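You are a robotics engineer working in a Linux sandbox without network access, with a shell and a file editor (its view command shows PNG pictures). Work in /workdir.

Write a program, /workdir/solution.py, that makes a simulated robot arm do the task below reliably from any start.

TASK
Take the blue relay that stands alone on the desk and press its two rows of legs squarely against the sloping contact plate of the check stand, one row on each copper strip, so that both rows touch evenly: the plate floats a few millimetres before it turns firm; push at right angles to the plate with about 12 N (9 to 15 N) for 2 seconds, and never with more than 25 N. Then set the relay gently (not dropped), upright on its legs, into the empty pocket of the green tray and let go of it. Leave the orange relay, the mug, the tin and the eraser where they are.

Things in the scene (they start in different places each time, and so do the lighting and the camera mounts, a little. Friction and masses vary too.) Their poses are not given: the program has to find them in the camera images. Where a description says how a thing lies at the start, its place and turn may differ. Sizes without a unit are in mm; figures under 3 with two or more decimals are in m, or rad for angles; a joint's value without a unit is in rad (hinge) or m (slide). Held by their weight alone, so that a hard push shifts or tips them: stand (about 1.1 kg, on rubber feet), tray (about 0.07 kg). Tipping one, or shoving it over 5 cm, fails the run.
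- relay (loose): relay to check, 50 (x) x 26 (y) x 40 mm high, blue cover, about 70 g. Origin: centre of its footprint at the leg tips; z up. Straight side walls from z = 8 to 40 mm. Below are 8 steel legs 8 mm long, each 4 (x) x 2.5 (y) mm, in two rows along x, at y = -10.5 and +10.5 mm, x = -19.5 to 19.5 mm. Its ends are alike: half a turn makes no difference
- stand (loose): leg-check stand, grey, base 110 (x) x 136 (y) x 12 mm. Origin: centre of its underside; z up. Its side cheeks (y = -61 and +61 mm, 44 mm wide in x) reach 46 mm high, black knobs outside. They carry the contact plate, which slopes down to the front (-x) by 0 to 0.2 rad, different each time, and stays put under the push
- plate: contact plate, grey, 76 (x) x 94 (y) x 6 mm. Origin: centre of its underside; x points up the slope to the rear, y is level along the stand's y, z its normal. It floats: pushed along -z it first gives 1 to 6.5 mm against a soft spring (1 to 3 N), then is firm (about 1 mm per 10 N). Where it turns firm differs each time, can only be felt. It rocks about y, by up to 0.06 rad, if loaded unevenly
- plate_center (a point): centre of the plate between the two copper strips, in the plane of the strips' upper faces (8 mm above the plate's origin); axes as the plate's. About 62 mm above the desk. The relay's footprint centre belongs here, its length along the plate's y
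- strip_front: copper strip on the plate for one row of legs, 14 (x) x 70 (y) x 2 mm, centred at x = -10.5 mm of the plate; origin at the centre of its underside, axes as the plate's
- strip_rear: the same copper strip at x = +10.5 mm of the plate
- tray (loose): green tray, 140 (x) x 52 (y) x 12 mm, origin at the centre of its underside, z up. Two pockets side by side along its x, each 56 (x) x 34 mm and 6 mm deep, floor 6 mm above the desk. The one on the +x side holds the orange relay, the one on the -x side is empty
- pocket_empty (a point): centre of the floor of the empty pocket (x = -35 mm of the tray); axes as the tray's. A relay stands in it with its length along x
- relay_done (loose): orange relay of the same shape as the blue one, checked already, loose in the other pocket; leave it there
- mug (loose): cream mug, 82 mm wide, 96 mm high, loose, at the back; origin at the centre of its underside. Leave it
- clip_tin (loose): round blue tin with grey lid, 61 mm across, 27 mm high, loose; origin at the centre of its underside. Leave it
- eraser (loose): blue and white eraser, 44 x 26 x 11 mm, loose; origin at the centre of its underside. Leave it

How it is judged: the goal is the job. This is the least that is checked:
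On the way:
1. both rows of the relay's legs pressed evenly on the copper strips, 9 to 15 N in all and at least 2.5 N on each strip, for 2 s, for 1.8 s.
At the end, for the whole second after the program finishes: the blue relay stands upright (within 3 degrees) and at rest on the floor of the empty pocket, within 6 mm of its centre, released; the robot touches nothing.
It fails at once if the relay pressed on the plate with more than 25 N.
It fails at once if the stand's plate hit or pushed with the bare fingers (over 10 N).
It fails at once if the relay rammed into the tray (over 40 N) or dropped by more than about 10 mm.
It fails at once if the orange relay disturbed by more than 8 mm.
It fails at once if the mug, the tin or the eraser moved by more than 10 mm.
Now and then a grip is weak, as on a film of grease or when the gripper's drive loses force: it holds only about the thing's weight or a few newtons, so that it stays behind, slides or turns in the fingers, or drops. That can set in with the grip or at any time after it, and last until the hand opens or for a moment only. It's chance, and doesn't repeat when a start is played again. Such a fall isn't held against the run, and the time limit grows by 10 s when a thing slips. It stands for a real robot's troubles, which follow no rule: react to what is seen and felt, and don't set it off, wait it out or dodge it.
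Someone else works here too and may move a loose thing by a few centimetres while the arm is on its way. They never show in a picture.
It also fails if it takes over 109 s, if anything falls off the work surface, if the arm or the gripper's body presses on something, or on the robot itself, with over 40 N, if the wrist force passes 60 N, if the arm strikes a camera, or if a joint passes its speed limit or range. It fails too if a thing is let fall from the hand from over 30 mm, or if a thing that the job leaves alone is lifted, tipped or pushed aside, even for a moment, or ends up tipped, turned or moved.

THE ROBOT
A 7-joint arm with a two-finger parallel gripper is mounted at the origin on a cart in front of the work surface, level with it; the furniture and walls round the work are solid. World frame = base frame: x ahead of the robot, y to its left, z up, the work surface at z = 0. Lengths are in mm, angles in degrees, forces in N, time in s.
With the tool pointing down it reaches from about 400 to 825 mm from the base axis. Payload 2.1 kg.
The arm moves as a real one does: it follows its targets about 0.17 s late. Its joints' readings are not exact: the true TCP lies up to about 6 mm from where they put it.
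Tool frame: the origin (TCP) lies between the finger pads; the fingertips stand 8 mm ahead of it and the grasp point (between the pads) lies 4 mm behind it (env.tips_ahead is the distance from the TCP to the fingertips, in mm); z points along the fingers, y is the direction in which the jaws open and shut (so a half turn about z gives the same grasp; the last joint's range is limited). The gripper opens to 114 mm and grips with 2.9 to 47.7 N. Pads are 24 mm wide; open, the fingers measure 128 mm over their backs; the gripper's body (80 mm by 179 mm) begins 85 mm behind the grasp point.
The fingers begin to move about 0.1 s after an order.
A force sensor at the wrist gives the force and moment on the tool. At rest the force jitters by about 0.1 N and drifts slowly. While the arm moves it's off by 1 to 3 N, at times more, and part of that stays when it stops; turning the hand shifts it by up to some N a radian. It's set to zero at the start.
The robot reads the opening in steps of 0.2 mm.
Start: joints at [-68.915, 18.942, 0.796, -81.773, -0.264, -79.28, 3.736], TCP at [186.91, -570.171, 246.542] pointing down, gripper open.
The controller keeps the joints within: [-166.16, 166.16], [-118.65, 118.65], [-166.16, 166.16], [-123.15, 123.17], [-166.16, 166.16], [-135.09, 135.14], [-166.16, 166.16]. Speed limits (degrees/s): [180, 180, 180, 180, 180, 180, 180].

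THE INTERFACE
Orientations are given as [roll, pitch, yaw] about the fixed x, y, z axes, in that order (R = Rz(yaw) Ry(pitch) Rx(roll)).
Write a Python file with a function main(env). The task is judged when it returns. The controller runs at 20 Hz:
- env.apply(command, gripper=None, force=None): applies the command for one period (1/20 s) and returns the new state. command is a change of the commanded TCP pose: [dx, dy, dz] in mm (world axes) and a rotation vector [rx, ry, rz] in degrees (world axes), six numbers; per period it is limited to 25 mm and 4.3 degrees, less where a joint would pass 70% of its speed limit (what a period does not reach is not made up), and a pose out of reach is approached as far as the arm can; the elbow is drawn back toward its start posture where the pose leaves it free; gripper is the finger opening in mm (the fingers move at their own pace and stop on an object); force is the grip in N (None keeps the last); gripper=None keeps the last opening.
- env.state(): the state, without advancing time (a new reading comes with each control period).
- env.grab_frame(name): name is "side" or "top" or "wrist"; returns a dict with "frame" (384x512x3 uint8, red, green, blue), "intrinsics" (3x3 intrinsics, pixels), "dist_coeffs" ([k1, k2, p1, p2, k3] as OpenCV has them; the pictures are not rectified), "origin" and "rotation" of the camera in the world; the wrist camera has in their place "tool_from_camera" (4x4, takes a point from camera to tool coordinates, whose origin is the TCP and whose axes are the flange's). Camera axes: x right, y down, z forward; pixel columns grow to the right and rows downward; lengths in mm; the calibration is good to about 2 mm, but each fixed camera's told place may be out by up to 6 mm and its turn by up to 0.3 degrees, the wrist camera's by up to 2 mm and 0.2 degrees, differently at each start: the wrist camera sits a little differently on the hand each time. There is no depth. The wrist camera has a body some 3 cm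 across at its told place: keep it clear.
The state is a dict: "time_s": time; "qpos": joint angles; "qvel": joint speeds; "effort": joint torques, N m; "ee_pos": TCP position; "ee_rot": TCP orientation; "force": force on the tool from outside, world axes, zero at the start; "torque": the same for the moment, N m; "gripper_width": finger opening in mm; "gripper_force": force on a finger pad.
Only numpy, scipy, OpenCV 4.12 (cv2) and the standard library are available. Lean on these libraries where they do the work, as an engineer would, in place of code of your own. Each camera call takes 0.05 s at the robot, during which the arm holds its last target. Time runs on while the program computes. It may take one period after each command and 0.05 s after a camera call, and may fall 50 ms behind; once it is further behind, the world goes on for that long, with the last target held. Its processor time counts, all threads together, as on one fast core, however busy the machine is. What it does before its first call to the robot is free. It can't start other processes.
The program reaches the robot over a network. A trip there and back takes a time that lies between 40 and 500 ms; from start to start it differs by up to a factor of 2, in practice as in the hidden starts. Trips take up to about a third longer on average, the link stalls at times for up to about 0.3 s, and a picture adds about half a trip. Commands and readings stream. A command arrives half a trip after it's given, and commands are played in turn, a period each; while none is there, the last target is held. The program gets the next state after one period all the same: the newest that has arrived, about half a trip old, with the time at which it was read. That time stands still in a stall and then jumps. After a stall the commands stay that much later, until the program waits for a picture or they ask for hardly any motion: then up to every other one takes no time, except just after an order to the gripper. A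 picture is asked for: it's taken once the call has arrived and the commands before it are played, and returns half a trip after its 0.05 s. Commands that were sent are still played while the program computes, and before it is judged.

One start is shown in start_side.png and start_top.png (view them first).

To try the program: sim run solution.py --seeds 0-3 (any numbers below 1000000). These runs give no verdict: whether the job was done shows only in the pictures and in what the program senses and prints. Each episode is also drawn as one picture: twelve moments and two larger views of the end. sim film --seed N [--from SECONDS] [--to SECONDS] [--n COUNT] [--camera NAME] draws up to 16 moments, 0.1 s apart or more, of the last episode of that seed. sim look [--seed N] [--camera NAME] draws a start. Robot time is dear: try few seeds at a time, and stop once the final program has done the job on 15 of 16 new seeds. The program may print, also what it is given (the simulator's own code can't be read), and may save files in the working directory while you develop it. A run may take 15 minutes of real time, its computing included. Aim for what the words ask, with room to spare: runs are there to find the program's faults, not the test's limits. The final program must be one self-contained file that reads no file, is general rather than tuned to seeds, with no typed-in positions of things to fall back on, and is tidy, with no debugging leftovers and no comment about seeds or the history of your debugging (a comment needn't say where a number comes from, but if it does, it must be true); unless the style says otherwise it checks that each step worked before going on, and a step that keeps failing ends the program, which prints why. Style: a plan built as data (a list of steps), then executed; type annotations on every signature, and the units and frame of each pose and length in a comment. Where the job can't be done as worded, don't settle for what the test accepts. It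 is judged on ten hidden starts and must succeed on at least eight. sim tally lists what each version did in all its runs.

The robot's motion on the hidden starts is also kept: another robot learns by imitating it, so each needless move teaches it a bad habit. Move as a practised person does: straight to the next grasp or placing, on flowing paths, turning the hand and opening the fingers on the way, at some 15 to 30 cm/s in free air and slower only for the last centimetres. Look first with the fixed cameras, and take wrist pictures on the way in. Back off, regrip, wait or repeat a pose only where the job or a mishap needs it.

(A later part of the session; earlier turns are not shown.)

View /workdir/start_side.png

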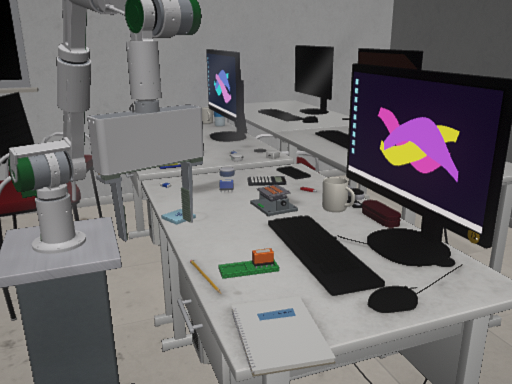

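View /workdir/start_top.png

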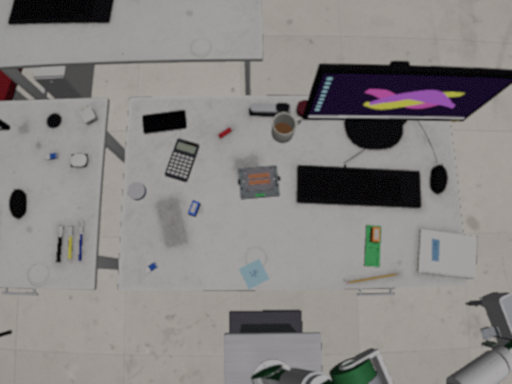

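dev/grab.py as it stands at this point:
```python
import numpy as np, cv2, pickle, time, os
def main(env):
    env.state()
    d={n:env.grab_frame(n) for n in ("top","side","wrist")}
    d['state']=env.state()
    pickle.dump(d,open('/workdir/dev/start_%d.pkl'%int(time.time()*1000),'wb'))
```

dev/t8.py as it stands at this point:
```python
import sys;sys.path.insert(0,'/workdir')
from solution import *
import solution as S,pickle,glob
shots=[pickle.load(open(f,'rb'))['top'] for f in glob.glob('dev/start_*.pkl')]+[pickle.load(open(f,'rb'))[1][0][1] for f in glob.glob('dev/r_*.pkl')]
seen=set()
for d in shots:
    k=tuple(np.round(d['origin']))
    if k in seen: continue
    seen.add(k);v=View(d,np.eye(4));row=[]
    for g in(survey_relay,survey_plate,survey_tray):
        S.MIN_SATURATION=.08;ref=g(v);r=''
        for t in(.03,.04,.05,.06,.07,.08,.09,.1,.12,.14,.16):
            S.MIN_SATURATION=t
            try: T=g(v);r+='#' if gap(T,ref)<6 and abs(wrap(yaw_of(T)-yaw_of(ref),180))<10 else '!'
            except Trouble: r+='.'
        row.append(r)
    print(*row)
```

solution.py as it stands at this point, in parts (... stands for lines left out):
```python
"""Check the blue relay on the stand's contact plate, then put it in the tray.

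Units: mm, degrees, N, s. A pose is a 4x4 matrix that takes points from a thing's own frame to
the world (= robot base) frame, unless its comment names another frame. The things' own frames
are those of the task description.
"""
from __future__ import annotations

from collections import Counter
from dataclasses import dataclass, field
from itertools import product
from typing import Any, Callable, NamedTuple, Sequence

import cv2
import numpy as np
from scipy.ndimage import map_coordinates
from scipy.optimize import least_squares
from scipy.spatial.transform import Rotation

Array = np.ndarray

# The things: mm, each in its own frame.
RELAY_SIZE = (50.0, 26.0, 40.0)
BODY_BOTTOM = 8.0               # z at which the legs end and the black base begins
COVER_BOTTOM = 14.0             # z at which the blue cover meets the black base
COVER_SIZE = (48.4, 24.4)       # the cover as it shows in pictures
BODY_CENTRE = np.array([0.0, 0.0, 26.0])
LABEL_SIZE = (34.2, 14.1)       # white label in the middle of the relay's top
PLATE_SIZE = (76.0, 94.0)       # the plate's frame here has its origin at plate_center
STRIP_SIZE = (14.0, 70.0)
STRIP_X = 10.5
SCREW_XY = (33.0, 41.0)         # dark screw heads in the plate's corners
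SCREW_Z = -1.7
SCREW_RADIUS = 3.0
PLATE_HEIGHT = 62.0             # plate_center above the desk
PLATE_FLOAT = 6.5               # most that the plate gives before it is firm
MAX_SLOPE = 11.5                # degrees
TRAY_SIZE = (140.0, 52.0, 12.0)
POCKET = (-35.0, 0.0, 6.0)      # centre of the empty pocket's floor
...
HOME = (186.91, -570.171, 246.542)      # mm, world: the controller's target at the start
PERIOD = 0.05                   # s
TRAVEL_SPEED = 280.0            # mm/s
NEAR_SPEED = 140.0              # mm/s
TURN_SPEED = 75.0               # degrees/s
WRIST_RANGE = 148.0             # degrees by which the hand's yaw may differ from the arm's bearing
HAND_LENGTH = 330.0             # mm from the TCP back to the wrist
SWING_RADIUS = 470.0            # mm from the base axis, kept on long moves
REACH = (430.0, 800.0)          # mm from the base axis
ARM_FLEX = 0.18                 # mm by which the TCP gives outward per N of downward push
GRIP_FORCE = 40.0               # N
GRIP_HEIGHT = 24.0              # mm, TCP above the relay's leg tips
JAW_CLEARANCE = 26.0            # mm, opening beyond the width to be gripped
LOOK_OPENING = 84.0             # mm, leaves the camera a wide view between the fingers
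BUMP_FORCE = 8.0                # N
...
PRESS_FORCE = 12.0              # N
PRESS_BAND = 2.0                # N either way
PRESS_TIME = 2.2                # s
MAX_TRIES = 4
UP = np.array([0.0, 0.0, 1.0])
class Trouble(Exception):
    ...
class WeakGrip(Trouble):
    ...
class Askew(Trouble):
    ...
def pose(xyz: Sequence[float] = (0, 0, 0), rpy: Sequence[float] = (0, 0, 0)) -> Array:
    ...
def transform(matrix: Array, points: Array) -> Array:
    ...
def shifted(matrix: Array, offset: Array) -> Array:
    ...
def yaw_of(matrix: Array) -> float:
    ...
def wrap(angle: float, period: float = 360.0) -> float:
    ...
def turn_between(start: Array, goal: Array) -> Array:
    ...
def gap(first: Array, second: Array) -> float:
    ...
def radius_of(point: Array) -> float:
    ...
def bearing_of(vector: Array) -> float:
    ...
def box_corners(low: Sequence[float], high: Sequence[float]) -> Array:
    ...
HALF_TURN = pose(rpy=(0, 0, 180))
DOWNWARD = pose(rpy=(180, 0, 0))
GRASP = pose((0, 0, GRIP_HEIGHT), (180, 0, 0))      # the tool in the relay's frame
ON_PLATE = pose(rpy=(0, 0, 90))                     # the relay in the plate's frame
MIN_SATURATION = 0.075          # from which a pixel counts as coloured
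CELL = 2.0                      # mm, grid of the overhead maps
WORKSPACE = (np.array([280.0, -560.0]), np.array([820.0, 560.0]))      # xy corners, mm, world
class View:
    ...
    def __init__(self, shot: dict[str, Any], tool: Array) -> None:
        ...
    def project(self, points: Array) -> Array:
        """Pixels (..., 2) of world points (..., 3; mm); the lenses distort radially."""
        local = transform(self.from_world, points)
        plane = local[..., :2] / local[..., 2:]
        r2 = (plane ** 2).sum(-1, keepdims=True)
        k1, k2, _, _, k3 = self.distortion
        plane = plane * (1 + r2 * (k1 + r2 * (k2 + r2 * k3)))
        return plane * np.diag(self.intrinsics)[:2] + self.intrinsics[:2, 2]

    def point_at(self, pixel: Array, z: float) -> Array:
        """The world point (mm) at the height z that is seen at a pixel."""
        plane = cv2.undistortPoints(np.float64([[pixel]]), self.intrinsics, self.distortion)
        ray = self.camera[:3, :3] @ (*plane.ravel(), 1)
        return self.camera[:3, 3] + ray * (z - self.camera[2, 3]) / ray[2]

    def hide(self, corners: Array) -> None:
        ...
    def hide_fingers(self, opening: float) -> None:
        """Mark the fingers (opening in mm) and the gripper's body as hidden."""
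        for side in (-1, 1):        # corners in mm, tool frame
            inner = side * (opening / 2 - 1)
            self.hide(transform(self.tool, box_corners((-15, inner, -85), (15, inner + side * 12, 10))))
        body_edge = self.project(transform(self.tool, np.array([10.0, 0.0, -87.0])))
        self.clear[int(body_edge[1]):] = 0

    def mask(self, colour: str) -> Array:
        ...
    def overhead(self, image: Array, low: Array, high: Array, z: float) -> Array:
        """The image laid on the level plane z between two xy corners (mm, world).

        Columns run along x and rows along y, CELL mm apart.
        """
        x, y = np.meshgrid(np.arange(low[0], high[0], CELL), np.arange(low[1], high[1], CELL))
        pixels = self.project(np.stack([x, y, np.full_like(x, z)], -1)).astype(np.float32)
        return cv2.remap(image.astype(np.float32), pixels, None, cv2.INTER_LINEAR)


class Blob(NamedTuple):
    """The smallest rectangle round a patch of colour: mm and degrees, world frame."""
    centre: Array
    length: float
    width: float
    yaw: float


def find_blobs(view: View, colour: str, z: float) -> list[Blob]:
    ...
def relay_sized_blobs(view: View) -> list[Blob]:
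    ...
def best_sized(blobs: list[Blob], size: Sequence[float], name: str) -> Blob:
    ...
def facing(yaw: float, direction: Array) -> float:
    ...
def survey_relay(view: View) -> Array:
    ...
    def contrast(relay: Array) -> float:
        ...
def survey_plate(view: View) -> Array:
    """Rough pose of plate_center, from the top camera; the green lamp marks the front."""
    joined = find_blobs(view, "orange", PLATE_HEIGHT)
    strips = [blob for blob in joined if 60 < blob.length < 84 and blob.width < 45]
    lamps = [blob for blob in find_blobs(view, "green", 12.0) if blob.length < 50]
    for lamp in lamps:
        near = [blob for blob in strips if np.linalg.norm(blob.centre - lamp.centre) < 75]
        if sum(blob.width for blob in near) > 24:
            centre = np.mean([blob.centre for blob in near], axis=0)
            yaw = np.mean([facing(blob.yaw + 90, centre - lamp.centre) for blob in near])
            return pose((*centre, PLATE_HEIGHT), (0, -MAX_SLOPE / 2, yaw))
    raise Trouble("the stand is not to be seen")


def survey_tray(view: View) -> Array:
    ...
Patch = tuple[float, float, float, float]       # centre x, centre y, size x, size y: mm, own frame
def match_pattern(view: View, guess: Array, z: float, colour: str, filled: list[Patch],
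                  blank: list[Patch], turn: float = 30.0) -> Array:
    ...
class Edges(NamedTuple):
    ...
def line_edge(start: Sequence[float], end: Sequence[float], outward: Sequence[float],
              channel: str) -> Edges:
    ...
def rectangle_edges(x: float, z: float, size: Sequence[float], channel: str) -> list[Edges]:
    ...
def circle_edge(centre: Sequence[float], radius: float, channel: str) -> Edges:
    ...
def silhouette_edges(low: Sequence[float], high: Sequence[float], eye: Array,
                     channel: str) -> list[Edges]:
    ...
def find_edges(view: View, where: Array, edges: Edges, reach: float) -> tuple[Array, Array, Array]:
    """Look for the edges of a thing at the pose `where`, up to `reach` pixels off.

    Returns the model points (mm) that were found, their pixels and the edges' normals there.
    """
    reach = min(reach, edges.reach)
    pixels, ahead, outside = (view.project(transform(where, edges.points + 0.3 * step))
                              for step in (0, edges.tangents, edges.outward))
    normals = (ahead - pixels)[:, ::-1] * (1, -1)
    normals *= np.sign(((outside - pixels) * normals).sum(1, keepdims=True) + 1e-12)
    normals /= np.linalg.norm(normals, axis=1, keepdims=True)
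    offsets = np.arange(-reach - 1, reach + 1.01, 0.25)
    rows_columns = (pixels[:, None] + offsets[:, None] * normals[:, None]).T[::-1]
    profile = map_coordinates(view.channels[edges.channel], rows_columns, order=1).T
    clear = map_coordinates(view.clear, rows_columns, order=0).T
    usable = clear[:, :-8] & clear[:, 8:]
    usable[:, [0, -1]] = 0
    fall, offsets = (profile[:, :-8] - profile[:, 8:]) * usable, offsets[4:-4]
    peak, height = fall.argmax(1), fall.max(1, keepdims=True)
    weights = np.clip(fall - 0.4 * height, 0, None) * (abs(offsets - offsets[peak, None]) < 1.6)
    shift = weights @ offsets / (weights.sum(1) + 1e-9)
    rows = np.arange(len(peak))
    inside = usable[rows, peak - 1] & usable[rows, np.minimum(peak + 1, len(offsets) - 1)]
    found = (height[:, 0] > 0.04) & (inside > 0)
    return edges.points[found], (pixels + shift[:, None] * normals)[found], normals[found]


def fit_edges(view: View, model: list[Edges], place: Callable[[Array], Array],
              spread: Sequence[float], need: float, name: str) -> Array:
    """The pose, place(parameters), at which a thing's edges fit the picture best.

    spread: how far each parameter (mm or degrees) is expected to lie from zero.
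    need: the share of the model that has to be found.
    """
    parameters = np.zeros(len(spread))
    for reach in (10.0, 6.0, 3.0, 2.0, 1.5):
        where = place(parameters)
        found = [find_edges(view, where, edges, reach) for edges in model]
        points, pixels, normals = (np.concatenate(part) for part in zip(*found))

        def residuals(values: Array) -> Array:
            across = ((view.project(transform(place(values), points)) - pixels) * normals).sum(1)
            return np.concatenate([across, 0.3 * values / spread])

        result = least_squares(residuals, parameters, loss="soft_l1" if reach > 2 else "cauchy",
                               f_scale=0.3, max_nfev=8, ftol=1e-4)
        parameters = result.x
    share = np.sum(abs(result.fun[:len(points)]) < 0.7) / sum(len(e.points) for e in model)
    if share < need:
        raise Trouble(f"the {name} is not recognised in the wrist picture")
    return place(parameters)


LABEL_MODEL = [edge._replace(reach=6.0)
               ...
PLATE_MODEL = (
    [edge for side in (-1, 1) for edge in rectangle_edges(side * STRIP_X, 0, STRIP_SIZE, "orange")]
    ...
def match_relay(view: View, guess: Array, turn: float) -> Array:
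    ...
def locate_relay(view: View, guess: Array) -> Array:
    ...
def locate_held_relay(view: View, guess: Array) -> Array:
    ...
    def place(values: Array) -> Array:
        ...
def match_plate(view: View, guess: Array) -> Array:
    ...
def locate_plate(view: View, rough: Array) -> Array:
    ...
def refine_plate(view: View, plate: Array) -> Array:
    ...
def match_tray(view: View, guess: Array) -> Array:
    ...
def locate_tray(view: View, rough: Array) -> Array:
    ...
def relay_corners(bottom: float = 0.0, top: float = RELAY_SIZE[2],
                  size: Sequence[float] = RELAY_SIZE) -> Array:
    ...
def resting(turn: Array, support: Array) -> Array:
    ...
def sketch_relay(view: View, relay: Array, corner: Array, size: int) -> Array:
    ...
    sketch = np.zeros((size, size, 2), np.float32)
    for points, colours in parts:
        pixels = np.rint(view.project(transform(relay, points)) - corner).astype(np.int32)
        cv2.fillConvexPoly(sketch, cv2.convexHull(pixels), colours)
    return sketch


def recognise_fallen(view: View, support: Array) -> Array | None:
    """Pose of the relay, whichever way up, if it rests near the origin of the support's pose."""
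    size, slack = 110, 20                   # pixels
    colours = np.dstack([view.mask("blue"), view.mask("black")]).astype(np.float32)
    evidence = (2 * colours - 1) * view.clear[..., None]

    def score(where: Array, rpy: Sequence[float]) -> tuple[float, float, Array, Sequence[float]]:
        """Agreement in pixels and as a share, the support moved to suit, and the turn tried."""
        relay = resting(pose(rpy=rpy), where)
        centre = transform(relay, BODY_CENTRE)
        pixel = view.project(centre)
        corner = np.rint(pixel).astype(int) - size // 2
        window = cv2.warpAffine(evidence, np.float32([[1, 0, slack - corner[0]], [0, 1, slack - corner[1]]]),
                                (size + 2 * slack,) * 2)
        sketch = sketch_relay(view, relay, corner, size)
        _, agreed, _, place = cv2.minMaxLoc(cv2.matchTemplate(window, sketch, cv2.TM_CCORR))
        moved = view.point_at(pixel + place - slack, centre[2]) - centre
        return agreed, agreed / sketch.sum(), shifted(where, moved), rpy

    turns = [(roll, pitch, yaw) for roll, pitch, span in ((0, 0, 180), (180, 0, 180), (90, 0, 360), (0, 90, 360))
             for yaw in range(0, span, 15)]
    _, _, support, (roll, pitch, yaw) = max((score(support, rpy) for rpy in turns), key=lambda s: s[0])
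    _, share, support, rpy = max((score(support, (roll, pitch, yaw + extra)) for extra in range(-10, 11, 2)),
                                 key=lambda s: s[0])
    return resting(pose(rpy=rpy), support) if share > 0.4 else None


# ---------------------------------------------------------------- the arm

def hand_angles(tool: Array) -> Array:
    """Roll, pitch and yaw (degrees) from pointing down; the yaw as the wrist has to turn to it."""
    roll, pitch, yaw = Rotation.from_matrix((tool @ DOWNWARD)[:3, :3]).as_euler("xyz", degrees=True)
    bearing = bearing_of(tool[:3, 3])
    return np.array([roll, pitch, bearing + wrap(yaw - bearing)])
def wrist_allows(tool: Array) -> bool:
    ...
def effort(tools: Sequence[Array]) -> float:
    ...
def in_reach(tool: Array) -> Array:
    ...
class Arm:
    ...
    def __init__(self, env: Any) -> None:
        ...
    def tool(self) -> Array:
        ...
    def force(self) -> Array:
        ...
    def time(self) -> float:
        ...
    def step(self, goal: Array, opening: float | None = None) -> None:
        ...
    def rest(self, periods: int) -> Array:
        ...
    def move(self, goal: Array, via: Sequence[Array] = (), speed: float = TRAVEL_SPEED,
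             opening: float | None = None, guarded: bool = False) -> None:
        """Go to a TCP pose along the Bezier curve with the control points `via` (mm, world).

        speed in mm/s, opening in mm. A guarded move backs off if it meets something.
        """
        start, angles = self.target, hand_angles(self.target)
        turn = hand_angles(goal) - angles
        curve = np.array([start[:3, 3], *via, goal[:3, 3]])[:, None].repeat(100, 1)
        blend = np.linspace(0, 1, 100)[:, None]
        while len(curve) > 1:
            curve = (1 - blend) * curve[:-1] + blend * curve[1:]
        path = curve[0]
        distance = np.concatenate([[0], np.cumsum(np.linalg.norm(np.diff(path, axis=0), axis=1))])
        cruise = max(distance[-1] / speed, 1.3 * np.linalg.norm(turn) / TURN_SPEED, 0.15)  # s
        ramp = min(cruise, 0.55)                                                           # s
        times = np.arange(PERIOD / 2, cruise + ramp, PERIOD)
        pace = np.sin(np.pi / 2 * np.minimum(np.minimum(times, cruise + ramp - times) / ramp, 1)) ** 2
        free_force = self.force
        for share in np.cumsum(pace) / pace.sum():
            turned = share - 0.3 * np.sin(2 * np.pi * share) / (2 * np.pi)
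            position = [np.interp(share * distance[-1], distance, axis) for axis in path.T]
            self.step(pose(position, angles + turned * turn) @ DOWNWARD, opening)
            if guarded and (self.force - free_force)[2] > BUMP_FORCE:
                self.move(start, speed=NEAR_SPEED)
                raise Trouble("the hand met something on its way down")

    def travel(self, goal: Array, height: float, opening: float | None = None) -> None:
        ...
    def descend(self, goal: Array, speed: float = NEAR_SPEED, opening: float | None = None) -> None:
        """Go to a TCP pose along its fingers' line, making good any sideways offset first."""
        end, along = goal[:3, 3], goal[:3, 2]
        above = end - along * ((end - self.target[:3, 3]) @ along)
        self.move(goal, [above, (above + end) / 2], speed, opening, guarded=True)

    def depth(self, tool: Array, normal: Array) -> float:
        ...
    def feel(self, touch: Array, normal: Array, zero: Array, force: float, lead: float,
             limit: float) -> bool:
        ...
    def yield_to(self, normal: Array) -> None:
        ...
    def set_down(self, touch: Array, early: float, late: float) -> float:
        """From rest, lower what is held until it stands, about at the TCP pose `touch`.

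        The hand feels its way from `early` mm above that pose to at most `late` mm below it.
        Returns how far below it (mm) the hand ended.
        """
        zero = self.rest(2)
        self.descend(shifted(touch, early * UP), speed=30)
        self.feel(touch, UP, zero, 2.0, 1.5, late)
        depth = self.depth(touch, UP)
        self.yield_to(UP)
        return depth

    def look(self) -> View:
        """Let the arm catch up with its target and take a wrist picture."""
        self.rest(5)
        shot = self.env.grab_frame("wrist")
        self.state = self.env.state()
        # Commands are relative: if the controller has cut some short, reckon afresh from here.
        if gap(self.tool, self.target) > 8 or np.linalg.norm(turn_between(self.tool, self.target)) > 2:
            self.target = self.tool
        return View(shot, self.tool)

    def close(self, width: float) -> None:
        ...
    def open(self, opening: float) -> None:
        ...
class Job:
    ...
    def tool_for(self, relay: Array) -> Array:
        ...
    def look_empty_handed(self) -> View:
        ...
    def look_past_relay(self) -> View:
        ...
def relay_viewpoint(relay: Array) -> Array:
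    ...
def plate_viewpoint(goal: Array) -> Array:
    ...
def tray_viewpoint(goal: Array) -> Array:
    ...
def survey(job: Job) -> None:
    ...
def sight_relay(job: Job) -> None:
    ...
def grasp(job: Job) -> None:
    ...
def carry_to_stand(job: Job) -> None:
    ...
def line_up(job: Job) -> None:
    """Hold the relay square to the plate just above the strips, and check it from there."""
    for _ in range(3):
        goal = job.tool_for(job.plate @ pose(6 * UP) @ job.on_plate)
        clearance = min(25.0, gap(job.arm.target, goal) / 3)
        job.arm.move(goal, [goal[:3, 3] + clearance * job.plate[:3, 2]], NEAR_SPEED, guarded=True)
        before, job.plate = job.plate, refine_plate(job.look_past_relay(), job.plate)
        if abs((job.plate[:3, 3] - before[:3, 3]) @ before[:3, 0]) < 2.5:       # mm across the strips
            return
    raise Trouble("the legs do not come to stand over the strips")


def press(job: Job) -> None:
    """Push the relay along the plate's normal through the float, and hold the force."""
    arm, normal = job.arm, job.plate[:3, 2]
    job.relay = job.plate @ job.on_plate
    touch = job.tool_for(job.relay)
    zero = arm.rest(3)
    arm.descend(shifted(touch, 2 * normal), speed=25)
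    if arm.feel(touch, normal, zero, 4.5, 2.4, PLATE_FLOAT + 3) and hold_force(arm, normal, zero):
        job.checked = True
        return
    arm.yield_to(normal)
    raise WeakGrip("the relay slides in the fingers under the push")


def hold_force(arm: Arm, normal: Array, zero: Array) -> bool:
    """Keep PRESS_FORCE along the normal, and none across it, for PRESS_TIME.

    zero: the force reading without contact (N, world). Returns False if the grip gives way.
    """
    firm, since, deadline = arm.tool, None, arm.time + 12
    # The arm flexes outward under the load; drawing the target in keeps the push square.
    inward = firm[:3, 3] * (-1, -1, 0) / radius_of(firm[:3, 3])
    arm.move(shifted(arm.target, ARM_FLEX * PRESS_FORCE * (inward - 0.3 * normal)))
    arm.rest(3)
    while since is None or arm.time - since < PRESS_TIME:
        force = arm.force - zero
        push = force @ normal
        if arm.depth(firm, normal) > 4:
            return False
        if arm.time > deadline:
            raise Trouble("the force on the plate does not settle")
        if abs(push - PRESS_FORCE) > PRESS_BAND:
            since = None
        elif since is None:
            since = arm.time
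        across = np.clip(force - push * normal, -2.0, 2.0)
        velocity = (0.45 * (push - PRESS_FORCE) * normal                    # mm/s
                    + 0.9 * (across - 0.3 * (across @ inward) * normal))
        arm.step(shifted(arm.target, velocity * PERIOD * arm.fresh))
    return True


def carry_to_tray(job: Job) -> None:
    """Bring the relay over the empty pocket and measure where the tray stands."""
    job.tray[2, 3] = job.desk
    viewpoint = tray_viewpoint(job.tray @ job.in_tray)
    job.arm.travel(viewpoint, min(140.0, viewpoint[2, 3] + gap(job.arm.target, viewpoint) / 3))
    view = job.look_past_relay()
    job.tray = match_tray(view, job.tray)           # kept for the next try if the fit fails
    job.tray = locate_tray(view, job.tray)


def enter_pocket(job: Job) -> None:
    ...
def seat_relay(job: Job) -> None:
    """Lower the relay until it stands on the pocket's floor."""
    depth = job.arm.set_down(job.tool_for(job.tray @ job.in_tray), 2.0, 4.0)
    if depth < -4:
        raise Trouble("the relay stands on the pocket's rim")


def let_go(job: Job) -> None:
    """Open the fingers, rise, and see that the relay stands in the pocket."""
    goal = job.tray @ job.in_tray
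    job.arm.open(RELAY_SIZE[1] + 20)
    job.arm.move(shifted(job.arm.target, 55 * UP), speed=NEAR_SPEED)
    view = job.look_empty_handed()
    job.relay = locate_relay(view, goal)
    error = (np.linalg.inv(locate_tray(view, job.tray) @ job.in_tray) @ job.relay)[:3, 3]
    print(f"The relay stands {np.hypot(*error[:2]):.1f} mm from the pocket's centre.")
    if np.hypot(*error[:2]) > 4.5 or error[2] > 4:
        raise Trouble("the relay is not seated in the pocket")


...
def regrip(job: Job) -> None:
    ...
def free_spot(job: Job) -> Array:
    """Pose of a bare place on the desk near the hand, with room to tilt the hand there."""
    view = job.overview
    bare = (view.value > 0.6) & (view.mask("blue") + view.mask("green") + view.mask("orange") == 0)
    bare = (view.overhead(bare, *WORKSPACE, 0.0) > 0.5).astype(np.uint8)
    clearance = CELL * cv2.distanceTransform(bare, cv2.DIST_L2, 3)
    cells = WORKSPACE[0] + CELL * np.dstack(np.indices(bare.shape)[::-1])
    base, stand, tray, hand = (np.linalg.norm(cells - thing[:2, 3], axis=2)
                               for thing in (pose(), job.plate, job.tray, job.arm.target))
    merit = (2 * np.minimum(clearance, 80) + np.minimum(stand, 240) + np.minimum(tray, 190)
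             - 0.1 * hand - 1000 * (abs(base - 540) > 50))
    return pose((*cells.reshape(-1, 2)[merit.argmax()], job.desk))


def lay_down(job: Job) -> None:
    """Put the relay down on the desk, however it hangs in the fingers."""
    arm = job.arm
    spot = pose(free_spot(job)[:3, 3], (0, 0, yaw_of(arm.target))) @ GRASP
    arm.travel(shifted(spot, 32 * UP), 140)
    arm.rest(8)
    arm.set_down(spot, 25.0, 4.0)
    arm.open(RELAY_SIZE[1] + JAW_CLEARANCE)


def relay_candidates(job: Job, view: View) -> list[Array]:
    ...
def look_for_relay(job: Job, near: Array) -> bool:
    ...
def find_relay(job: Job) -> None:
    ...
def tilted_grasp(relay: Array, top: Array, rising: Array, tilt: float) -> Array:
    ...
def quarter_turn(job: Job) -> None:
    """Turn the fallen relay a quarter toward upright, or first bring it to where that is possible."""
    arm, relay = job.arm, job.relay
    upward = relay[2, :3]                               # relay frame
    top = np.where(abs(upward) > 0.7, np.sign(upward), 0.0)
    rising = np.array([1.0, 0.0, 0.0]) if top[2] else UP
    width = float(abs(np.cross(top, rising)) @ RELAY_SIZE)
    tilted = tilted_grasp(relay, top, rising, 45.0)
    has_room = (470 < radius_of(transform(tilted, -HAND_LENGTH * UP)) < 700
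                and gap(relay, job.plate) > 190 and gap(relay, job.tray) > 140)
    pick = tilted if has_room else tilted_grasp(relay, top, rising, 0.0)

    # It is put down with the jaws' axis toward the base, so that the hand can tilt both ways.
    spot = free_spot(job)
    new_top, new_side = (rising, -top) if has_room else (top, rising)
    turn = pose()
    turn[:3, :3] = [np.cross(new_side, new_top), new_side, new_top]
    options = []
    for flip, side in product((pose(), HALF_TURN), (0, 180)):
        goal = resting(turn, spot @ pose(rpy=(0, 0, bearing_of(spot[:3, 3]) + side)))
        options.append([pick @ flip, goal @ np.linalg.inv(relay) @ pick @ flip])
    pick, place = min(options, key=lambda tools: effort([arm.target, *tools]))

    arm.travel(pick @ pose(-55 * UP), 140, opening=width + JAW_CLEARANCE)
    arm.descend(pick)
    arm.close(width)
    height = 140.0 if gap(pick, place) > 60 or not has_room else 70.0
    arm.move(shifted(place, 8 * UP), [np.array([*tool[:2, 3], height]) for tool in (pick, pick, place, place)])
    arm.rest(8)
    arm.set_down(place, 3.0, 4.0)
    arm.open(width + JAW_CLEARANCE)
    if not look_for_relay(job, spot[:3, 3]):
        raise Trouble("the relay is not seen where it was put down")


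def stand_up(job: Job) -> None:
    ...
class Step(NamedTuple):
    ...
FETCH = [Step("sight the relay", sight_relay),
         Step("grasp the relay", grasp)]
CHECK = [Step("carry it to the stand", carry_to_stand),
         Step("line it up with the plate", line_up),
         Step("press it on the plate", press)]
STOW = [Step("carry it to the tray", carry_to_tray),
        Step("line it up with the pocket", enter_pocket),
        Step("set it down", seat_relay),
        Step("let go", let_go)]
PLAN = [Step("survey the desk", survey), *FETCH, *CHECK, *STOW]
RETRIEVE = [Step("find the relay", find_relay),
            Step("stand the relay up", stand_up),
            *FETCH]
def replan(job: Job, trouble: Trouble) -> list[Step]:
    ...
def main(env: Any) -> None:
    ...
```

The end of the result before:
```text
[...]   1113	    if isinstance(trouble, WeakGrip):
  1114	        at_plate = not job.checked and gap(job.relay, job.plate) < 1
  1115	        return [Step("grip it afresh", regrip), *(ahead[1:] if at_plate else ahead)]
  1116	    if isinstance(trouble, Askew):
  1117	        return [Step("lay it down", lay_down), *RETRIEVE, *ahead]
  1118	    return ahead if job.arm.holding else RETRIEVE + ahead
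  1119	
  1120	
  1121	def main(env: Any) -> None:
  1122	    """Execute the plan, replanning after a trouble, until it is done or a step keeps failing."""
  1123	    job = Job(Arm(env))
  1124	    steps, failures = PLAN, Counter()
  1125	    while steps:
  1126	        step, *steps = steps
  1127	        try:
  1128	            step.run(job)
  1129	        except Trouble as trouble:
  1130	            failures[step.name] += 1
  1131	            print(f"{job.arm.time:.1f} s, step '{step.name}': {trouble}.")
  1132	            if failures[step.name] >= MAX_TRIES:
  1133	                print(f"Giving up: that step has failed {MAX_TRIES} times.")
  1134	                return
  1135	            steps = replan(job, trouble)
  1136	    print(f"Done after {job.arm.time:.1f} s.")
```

```bash
cd /workdir; cp solution.py dev/before.py; python - <<'E'
s=open('solution.py').read()
def rep(a,b):
    global s
    assert s.count(a)==1,a
    s=s.replace(a,b)
def between(a,b,new):
    global s
    i=s.index(a);j=s.index(b,i) if b else len(s);s=s[:i]+new+s[j:]
rep("""are those of the task description.
""","""are those of the task description. Plain lengths in the code are mm, and plain heights are those
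of the TCP above the desk. The plan itself is at the end of the file.
""")
rep("from scipy.ndimage","from scipy.interpolate import BPoly\nfrom scipy.ndimage")
between('        """Pixels (..., 2) of world','    def point_at','''        """Pixels (n, 2) of world points (n, 3; mm), or the pixel of a single point."""
        if len(points) == 0:
            return np.empty((0, 2))
        pixels, _ = cv2.projectPoints(transform(self.from_world, points).reshape(-1, 3),
                                      np.zeros(3), np.zeros(3), self.intrinsics, self.distortion)
        return pixels.reshape(*points.shape[:-1], 2)

''')
between("        x, y = np.meshgrid(np.arange(low[0]","\n\nclass Blob",'''        plane = self.from_world @ pose((*low, z))
        cell_to_camera = plane[:3, [0, 1, 3]] * (CELL, CELL, 1)
        size = tuple(int(cells) for cells in np.ceil((high - low) / CELL))
        maps = cv2.initUndistortRectifyMap(self.intrinsics, self.distortion,
                                           np.linalg.inv(cell_to_camera), np.eye(3), size,
                                           cv2.CV_32FC1)
        return cv2.remap(image.astype(np.float32), *maps, cv2.INTER_LINEAR)
''')
rep("            self.hide(transform(self.tool, box_corners((-15, inner, -85), (15, inner + side * 12, 10))))","            finger = box_corners((-15, inner, -85), (15, inner + side * 12, 10))\n            self.hide(transform(self.tool, finger))")
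rep("    joined = find_blobs(view, \"orange\", PLATE_HEIGHT)\n    strips = [blob for blob in joined if","    copper = find_blobs(view, \"orange\", PLATE_HEIGHT)      # the two strips may show as one\n    strips = [blob for blob in copper if")
rep("    usable = clear[:, :-8]","    # The edge is where the channel falls most over two pixels, that is eight samples.\n    usable = clear[:, :-8]")
rep("    for reach in (10.0, 6.0, 3.0, 2.0, 1.5):","    for reach in (10.0, 6.0, 3.0, 2.0, 1.5):        # pixels")
rep("        def residuals(values: Array) -> Array:\n","        def residuals(values: Array) -> Array:\n            \"\"\"Distances across the edges (pixels), then a weak pull toward zero.\"\"\"\n")
between("def recognise_fallen(","# ---------------------------------------------------------------- the arm",'''class Likeness(NamedTuple):
    """How well one way of lying explains the picture."""
    agreed: float               # pixels that agree with the sketch, less those that don't
    share: float                # the same as a share of the sketch
    support: Array              # pose of the surface under the relay
    rpy: Sequence[float]        # degrees, the relay against that surface


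def recognise_fallen(view: View, support: Array) -> Array | None:
    """Pose of the relay, whichever way up, if it rests near the origin of the support's pose."""
    size, slack = 110, 20                   # pixels
    colours = np.dstack([view.mask("blue"), view.mask("black")]).astype(np.float32)
    evidence = (2 * colours - 1) * view.clear[..., None]

    def likeness(where: Array, rpy: Sequence[float]) -> Likeness:
        """Try a turn (degrees) on the support's pose `where`, which is moved to suit."""
        relay = resting(pose(rpy=rpy), where)
        centre = transform(relay, BODY_CENTRE)
        pixel = view.project(centre)
        corner = np.rint(pixel) - size // 2
        crop = np.column_stack([np.eye(2), slack - corner])
        window = cv2.warpAffine(evidence, crop, (size + 2 * slack,) * 2)
        sketch = sketch_relay(view, relay, corner, size)
        _, agreed, _, place = cv2.minMaxLoc(cv2.matchTemplate(window, sketch, cv2.TM_CCORR))
        moved = view.point_at(pixel + place - slack, centre[2]) - centre
        return Likeness(agreed, agreed / max(sketch.sum(), 1), shifted(where, moved), rpy)

    # Roll, pitch and range of yaw: upright, upside down, on its side, on its end.
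    ways = ((0, 0, 180), (180, 0, 180), (90, 0, 360), (0, 90, 360))
    rough = max((likeness(support, (roll, pitch, yaw)) for roll, pitch, span in ways
                 for yaw in range(0, span, 15)), key=attrgetter("agreed"))
    best = max((likeness(rough.support, np.add(rough.rpy, (0, 0, extra)))
                for extra in range(-10, 11, 2)), key=attrgetter("agreed"))
    return resting(pose(rpy=best.rpy), best.support) if best.share > 0.4 else None


''')
rep("from typing import","from operator import attrgetter\nfrom typing import")
between("        curve = np.array([start","        distance = np.conc",'''        controls = np.array([start[:3, 3], *via, goal[:3, 3]])
        path = BPoly(controls[:, None], [0, 1])(np.linspace(0, 1, 100))
''')
rep("        pace = np.sin(np.pi / 2 * np.minimum(np.minimum(times, cruise + ramp - times) / ramp, 1)) ** 2","        from_ends = np.minimum(times, cruise + ramp - times)\n        pace = np.sin(np.pi / 2 * np.minimum(from_ends / ramp, 1)) ** 2")
rep("            turned = share - 0.3","            # The hand turns mostly in the middle of the way, clear of the things at its ends.\n            turned = share - 0.3")
rep("        if gap(self.tool, self.target) > 8 or np.linalg.norm(turn_between(self.tool, self.target)) > 2:","        turn = np.linalg.norm(turn_between(self.tool, self.target))         # degrees\n        if gap(self.tool, self.target) > 8 or turn > 2:")
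rep('''        """Go to a TCP pose along its fingers' line, making good any sideways offset first."""''','''        """Go to a TCP pose along its fingers' line, making good any sideways offset first.

        speed in mm/s, opening in mm.
        """''')
rep("        self.feel(touch, UP, zero, 2.0, 1.5, late)","        self.feel(touch, UP, zero, force=2.0, lead=1.5, limit=late)")
rep("< 2.5:       # mm across the strips","< 2.5:     # mm across strips")
rep("    if arm.feel(touch, normal, zero, 4.5, 2.4, PLATE_FLOAT + 3) and hold_force(arm, normal, zero):","    firm = arm.feel(touch, normal, zero, force=4.5, lead=2.4, limit=PLATE_FLOAT + 3)\n    if firm and hold_force(arm, normal, zero):")
between("    firm, since, deadline","\n\ndef carry_to_tray",'''    firm, deadline = arm.tool, arm.time + 12
    # The arm flexes outward under the load; drawing the target in keeps the push square.
    inward = firm[:3, 3] * (-1, -1, 0) / radius_of(firm[:3, 3])
    arm.move(shifted(arm.target, ARM_FLEX * PRESS_FORCE * (inward - 0.3 * normal)))
    arm.rest(3)
    in_band: list[tuple[float, float]] = []         # time (s) and push (N), without a break
    while not in_band or in_band[-1][0] - in_band[0][0] < PRESS_TIME:
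        if arm.depth(firm, normal) > 4:
            return False
        if arm.time > deadline:
            raise Trouble("the force on the plate does not settle")
        force = arm.force - zero
        push = force @ normal
        in_band = [*in_band, (arm.time, push)] if abs(push - PRESS_FORCE) < PRESS_BAND else []
        across = np.clip(force - push * normal, -2.0, 2.0)                  # N
        velocity = (0.45 * (push - PRESS_FORCE) * normal                    # mm/s
                    + 0.9 * (across - 0.3 * (across @ inward) * normal))
        arm.step(shifted(arm.target, velocity * PERIOD * arm.fresh))
    pushes = [push for _, push in in_band]
    print(f"Pressed with {min(pushes):.1f} to {max(pushes):.1f} N for {PRESS_TIME} s.")
    return True
''')
rep("job.arm.set_down(job.tool_for(job.tray @ job.in_tray), 2.0, 4.0)","job.arm.set_down(job.tool_for(job.tray @ job.in_tray), early=2.0, late=4.0)")
rep("arm.set_down(spot, 25.0, 4.0)","arm.set_down(spot, early=25.0, late=4.0)")
rep("arm.set_down(place, 3.0, 4.0)","arm.set_down(place, early=3.0, late=4.0)")
rep("or first bring it to where that is possible.","or first move it to where there is room.")
rep("    arm.move(shifted(place, 8 * UP), [np.array([*tool[:2, 3], height]) for tool in (pick, pick, place, place)])","    via = [np.array([*tool[:2, 3], height]) for tool in (pick, pick, place, place)]\n    arm.move(shifted(place, 8 * UP), via)")
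rep("    error = (np.linalg.inv(locate_tray","    # mm, in the frame of the relay's goal\n    error = (np.linalg.inv(locate_tray")
rep("    base, stand, tray, hand = (","    # Each cell's distances, mm\n    base, stand, tray, hand = (")
open('solution.py','w').write(s)
E
awk 'length>100{print FILENAME": "FNR}' solution.py
cat > dev/t11.py <<'E'
import sys;sys.path[:0]=['/workdir','/workdir/dev']
import solution as A,before as B,pickle,glob,numpy as np,time
def run(S,pics):
    V=[S.View(p[1],S.pose(p[3]['ee_pos'],p[3]['ee_rot'])) for p in pics]
    r,p,t=S.survey_relay(V[0]),S.survey_plate(V[0]),S.survey_tray(V[0])
    if len(pics)!=7: return [r,p,t]
    V[1].hide_fingers(52);r=S.locate_relay(V[1],r);h=np.linalg.inv(S.GRASP)
    for v in V[2:6]: h=S.locate_held_relay(v,h);v.hide_fingers(25.5);v.hide(S.transform(v.tool@h,1.05*S.relay_corners(2.)))
    p=S.locate_plate(V[2],S.match_plate(V[2],p));t=S.locate_tray(V[4],S.match_tray(V[4],t))
    return [r,h,p,S.refine_plate(V[3],p),t,S.locate_tray(V[5],t),S.recognise_fallen(V[1],S.pose(r[:3,3]))]
for f in glob.glob('dev/r_*.pkl'):
    pics=pickle.load(open(f,'rb'))[1];t=time.time();a=run(A,pics);t=time.time()-t
    print(round(t,2),np.abs(np.array(a)-np.array(run(B,pics))).max().round(3),end=' | ')
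E
python dev/t11.py; sed -n 815,870p solution.py
```

```text
0.39 0.0 | 0.04 0.0 | 0.04 0.0 | 0.05 0.0 | 0.39 0.0 | 0.04 0.0 | 0.38 0.0 | 0.44 0.0 | 0.38 0.0 | 0.04 0.0 | 0.04 0.0 | 0.05 0.0 | 0.03 0.0 | 0.06 0.0 |             raise Askew(trouble) from trouble
        if np.linalg.norm(turn_between(np.linalg.inv(GRASP), self.held)) > 25:
            raise Askew("the relay has turned in the fingers")
        view.hide_fingers(self.arm.state["gripper_width"])
        view.hide(transform(view.tool @ self.held, 1.05 * relay_corners(2.0)))
        return view


def relay_viewpoint(relay: Array) -> Array:
    """TCP pose above the relay, the fingertips well clear of its top."""
    return relay @ pose((0, 0, 55)) @ GRASP


def plate_viewpoint(goal: Array) -> Array:
    """TCP pose from which the camera sees the plate past the held relay, given its goal pose."""
    return in_reach(pose(goal[:3, 3], (0, 0, yaw_of(goal))) @ pose((-60, 0, 36)) @ GRASP)


def tray_viewpoint(goal: Array) -> Array:
    """TCP pose over the relay's goal pose, with its legs higher than the orange relay."""
    return in_reach(goal @ pose((-10, 0, 58)) @ GRASP)


def survey(job: Job) -> None:
    """Find the things with the top camera and choose the hand's turns for the whole job."""
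    view = View(job.arm.env.grab_frame("top"), job.arm.tool)
    relay, job.plate, job.tray = survey_relay(view), survey_plate(view), survey_tray(view)
    job.overview = view
    job.lookalikes = [blob for blob in relay_sized_blobs(view)
                      if np.linalg.norm(blob.centre - relay[:2, 3]) > 35]
    # The camera sees most of the tray from the orange relay's side.
    job.in_tray = pose(POCKET)
    if not wrist_allows(job.tray @ job.in_tray @ GRASP):
        job.in_tray = job.in_tray @ HALF_TURN
    choices = product((relay, relay @ HALF_TURN), (ON_PLATE, ON_PLATE @ HALF_TURN))
    job.relay, job.on_plate = min(choices, key=lambda choice: effort([
        job.arm.target, relay_viewpoint(choice[0]), plate_viewpoint(job.plate @ choice[1]),
        job.plate @ choice[1] @ GRASP, tray_viewpoint(job.tray @ job.in_tray)]))


def sight_relay(job: Job) -> None:
    """Go above the relay and measure where it stands."""
    viewpoint = relay_viewpoint(job.relay)
    height = min(140.0, viewpoint[2, 3] + gap(job.arm.target, viewpoint) / 3)
    job.arm.travel(viewpoint, height, opening=LOOK_OPENING)
    job.relay = locate_relay(job.look_empty_handed(), job.relay)
    if abs(job.relay[2, 3]) < 8 and gap(job.relay, job.tray) > 80:      # on the desk itself
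        job.desk = job.relay[2, 3]


def grasp(job: Job) -> None:
    """Take the relay by its long sides."""
    job.arm.descend(job.relay @ GRASP, opening=RELAY_SIZE[1] + JAW_CLEARANCE)
    job.arm.close(RELAY_SIZE[1])
    job.held = np.linalg.inv(GRASP)
    if job.arm.state["gripper_force"] < 0.5 * GRIP_FORCE:
```

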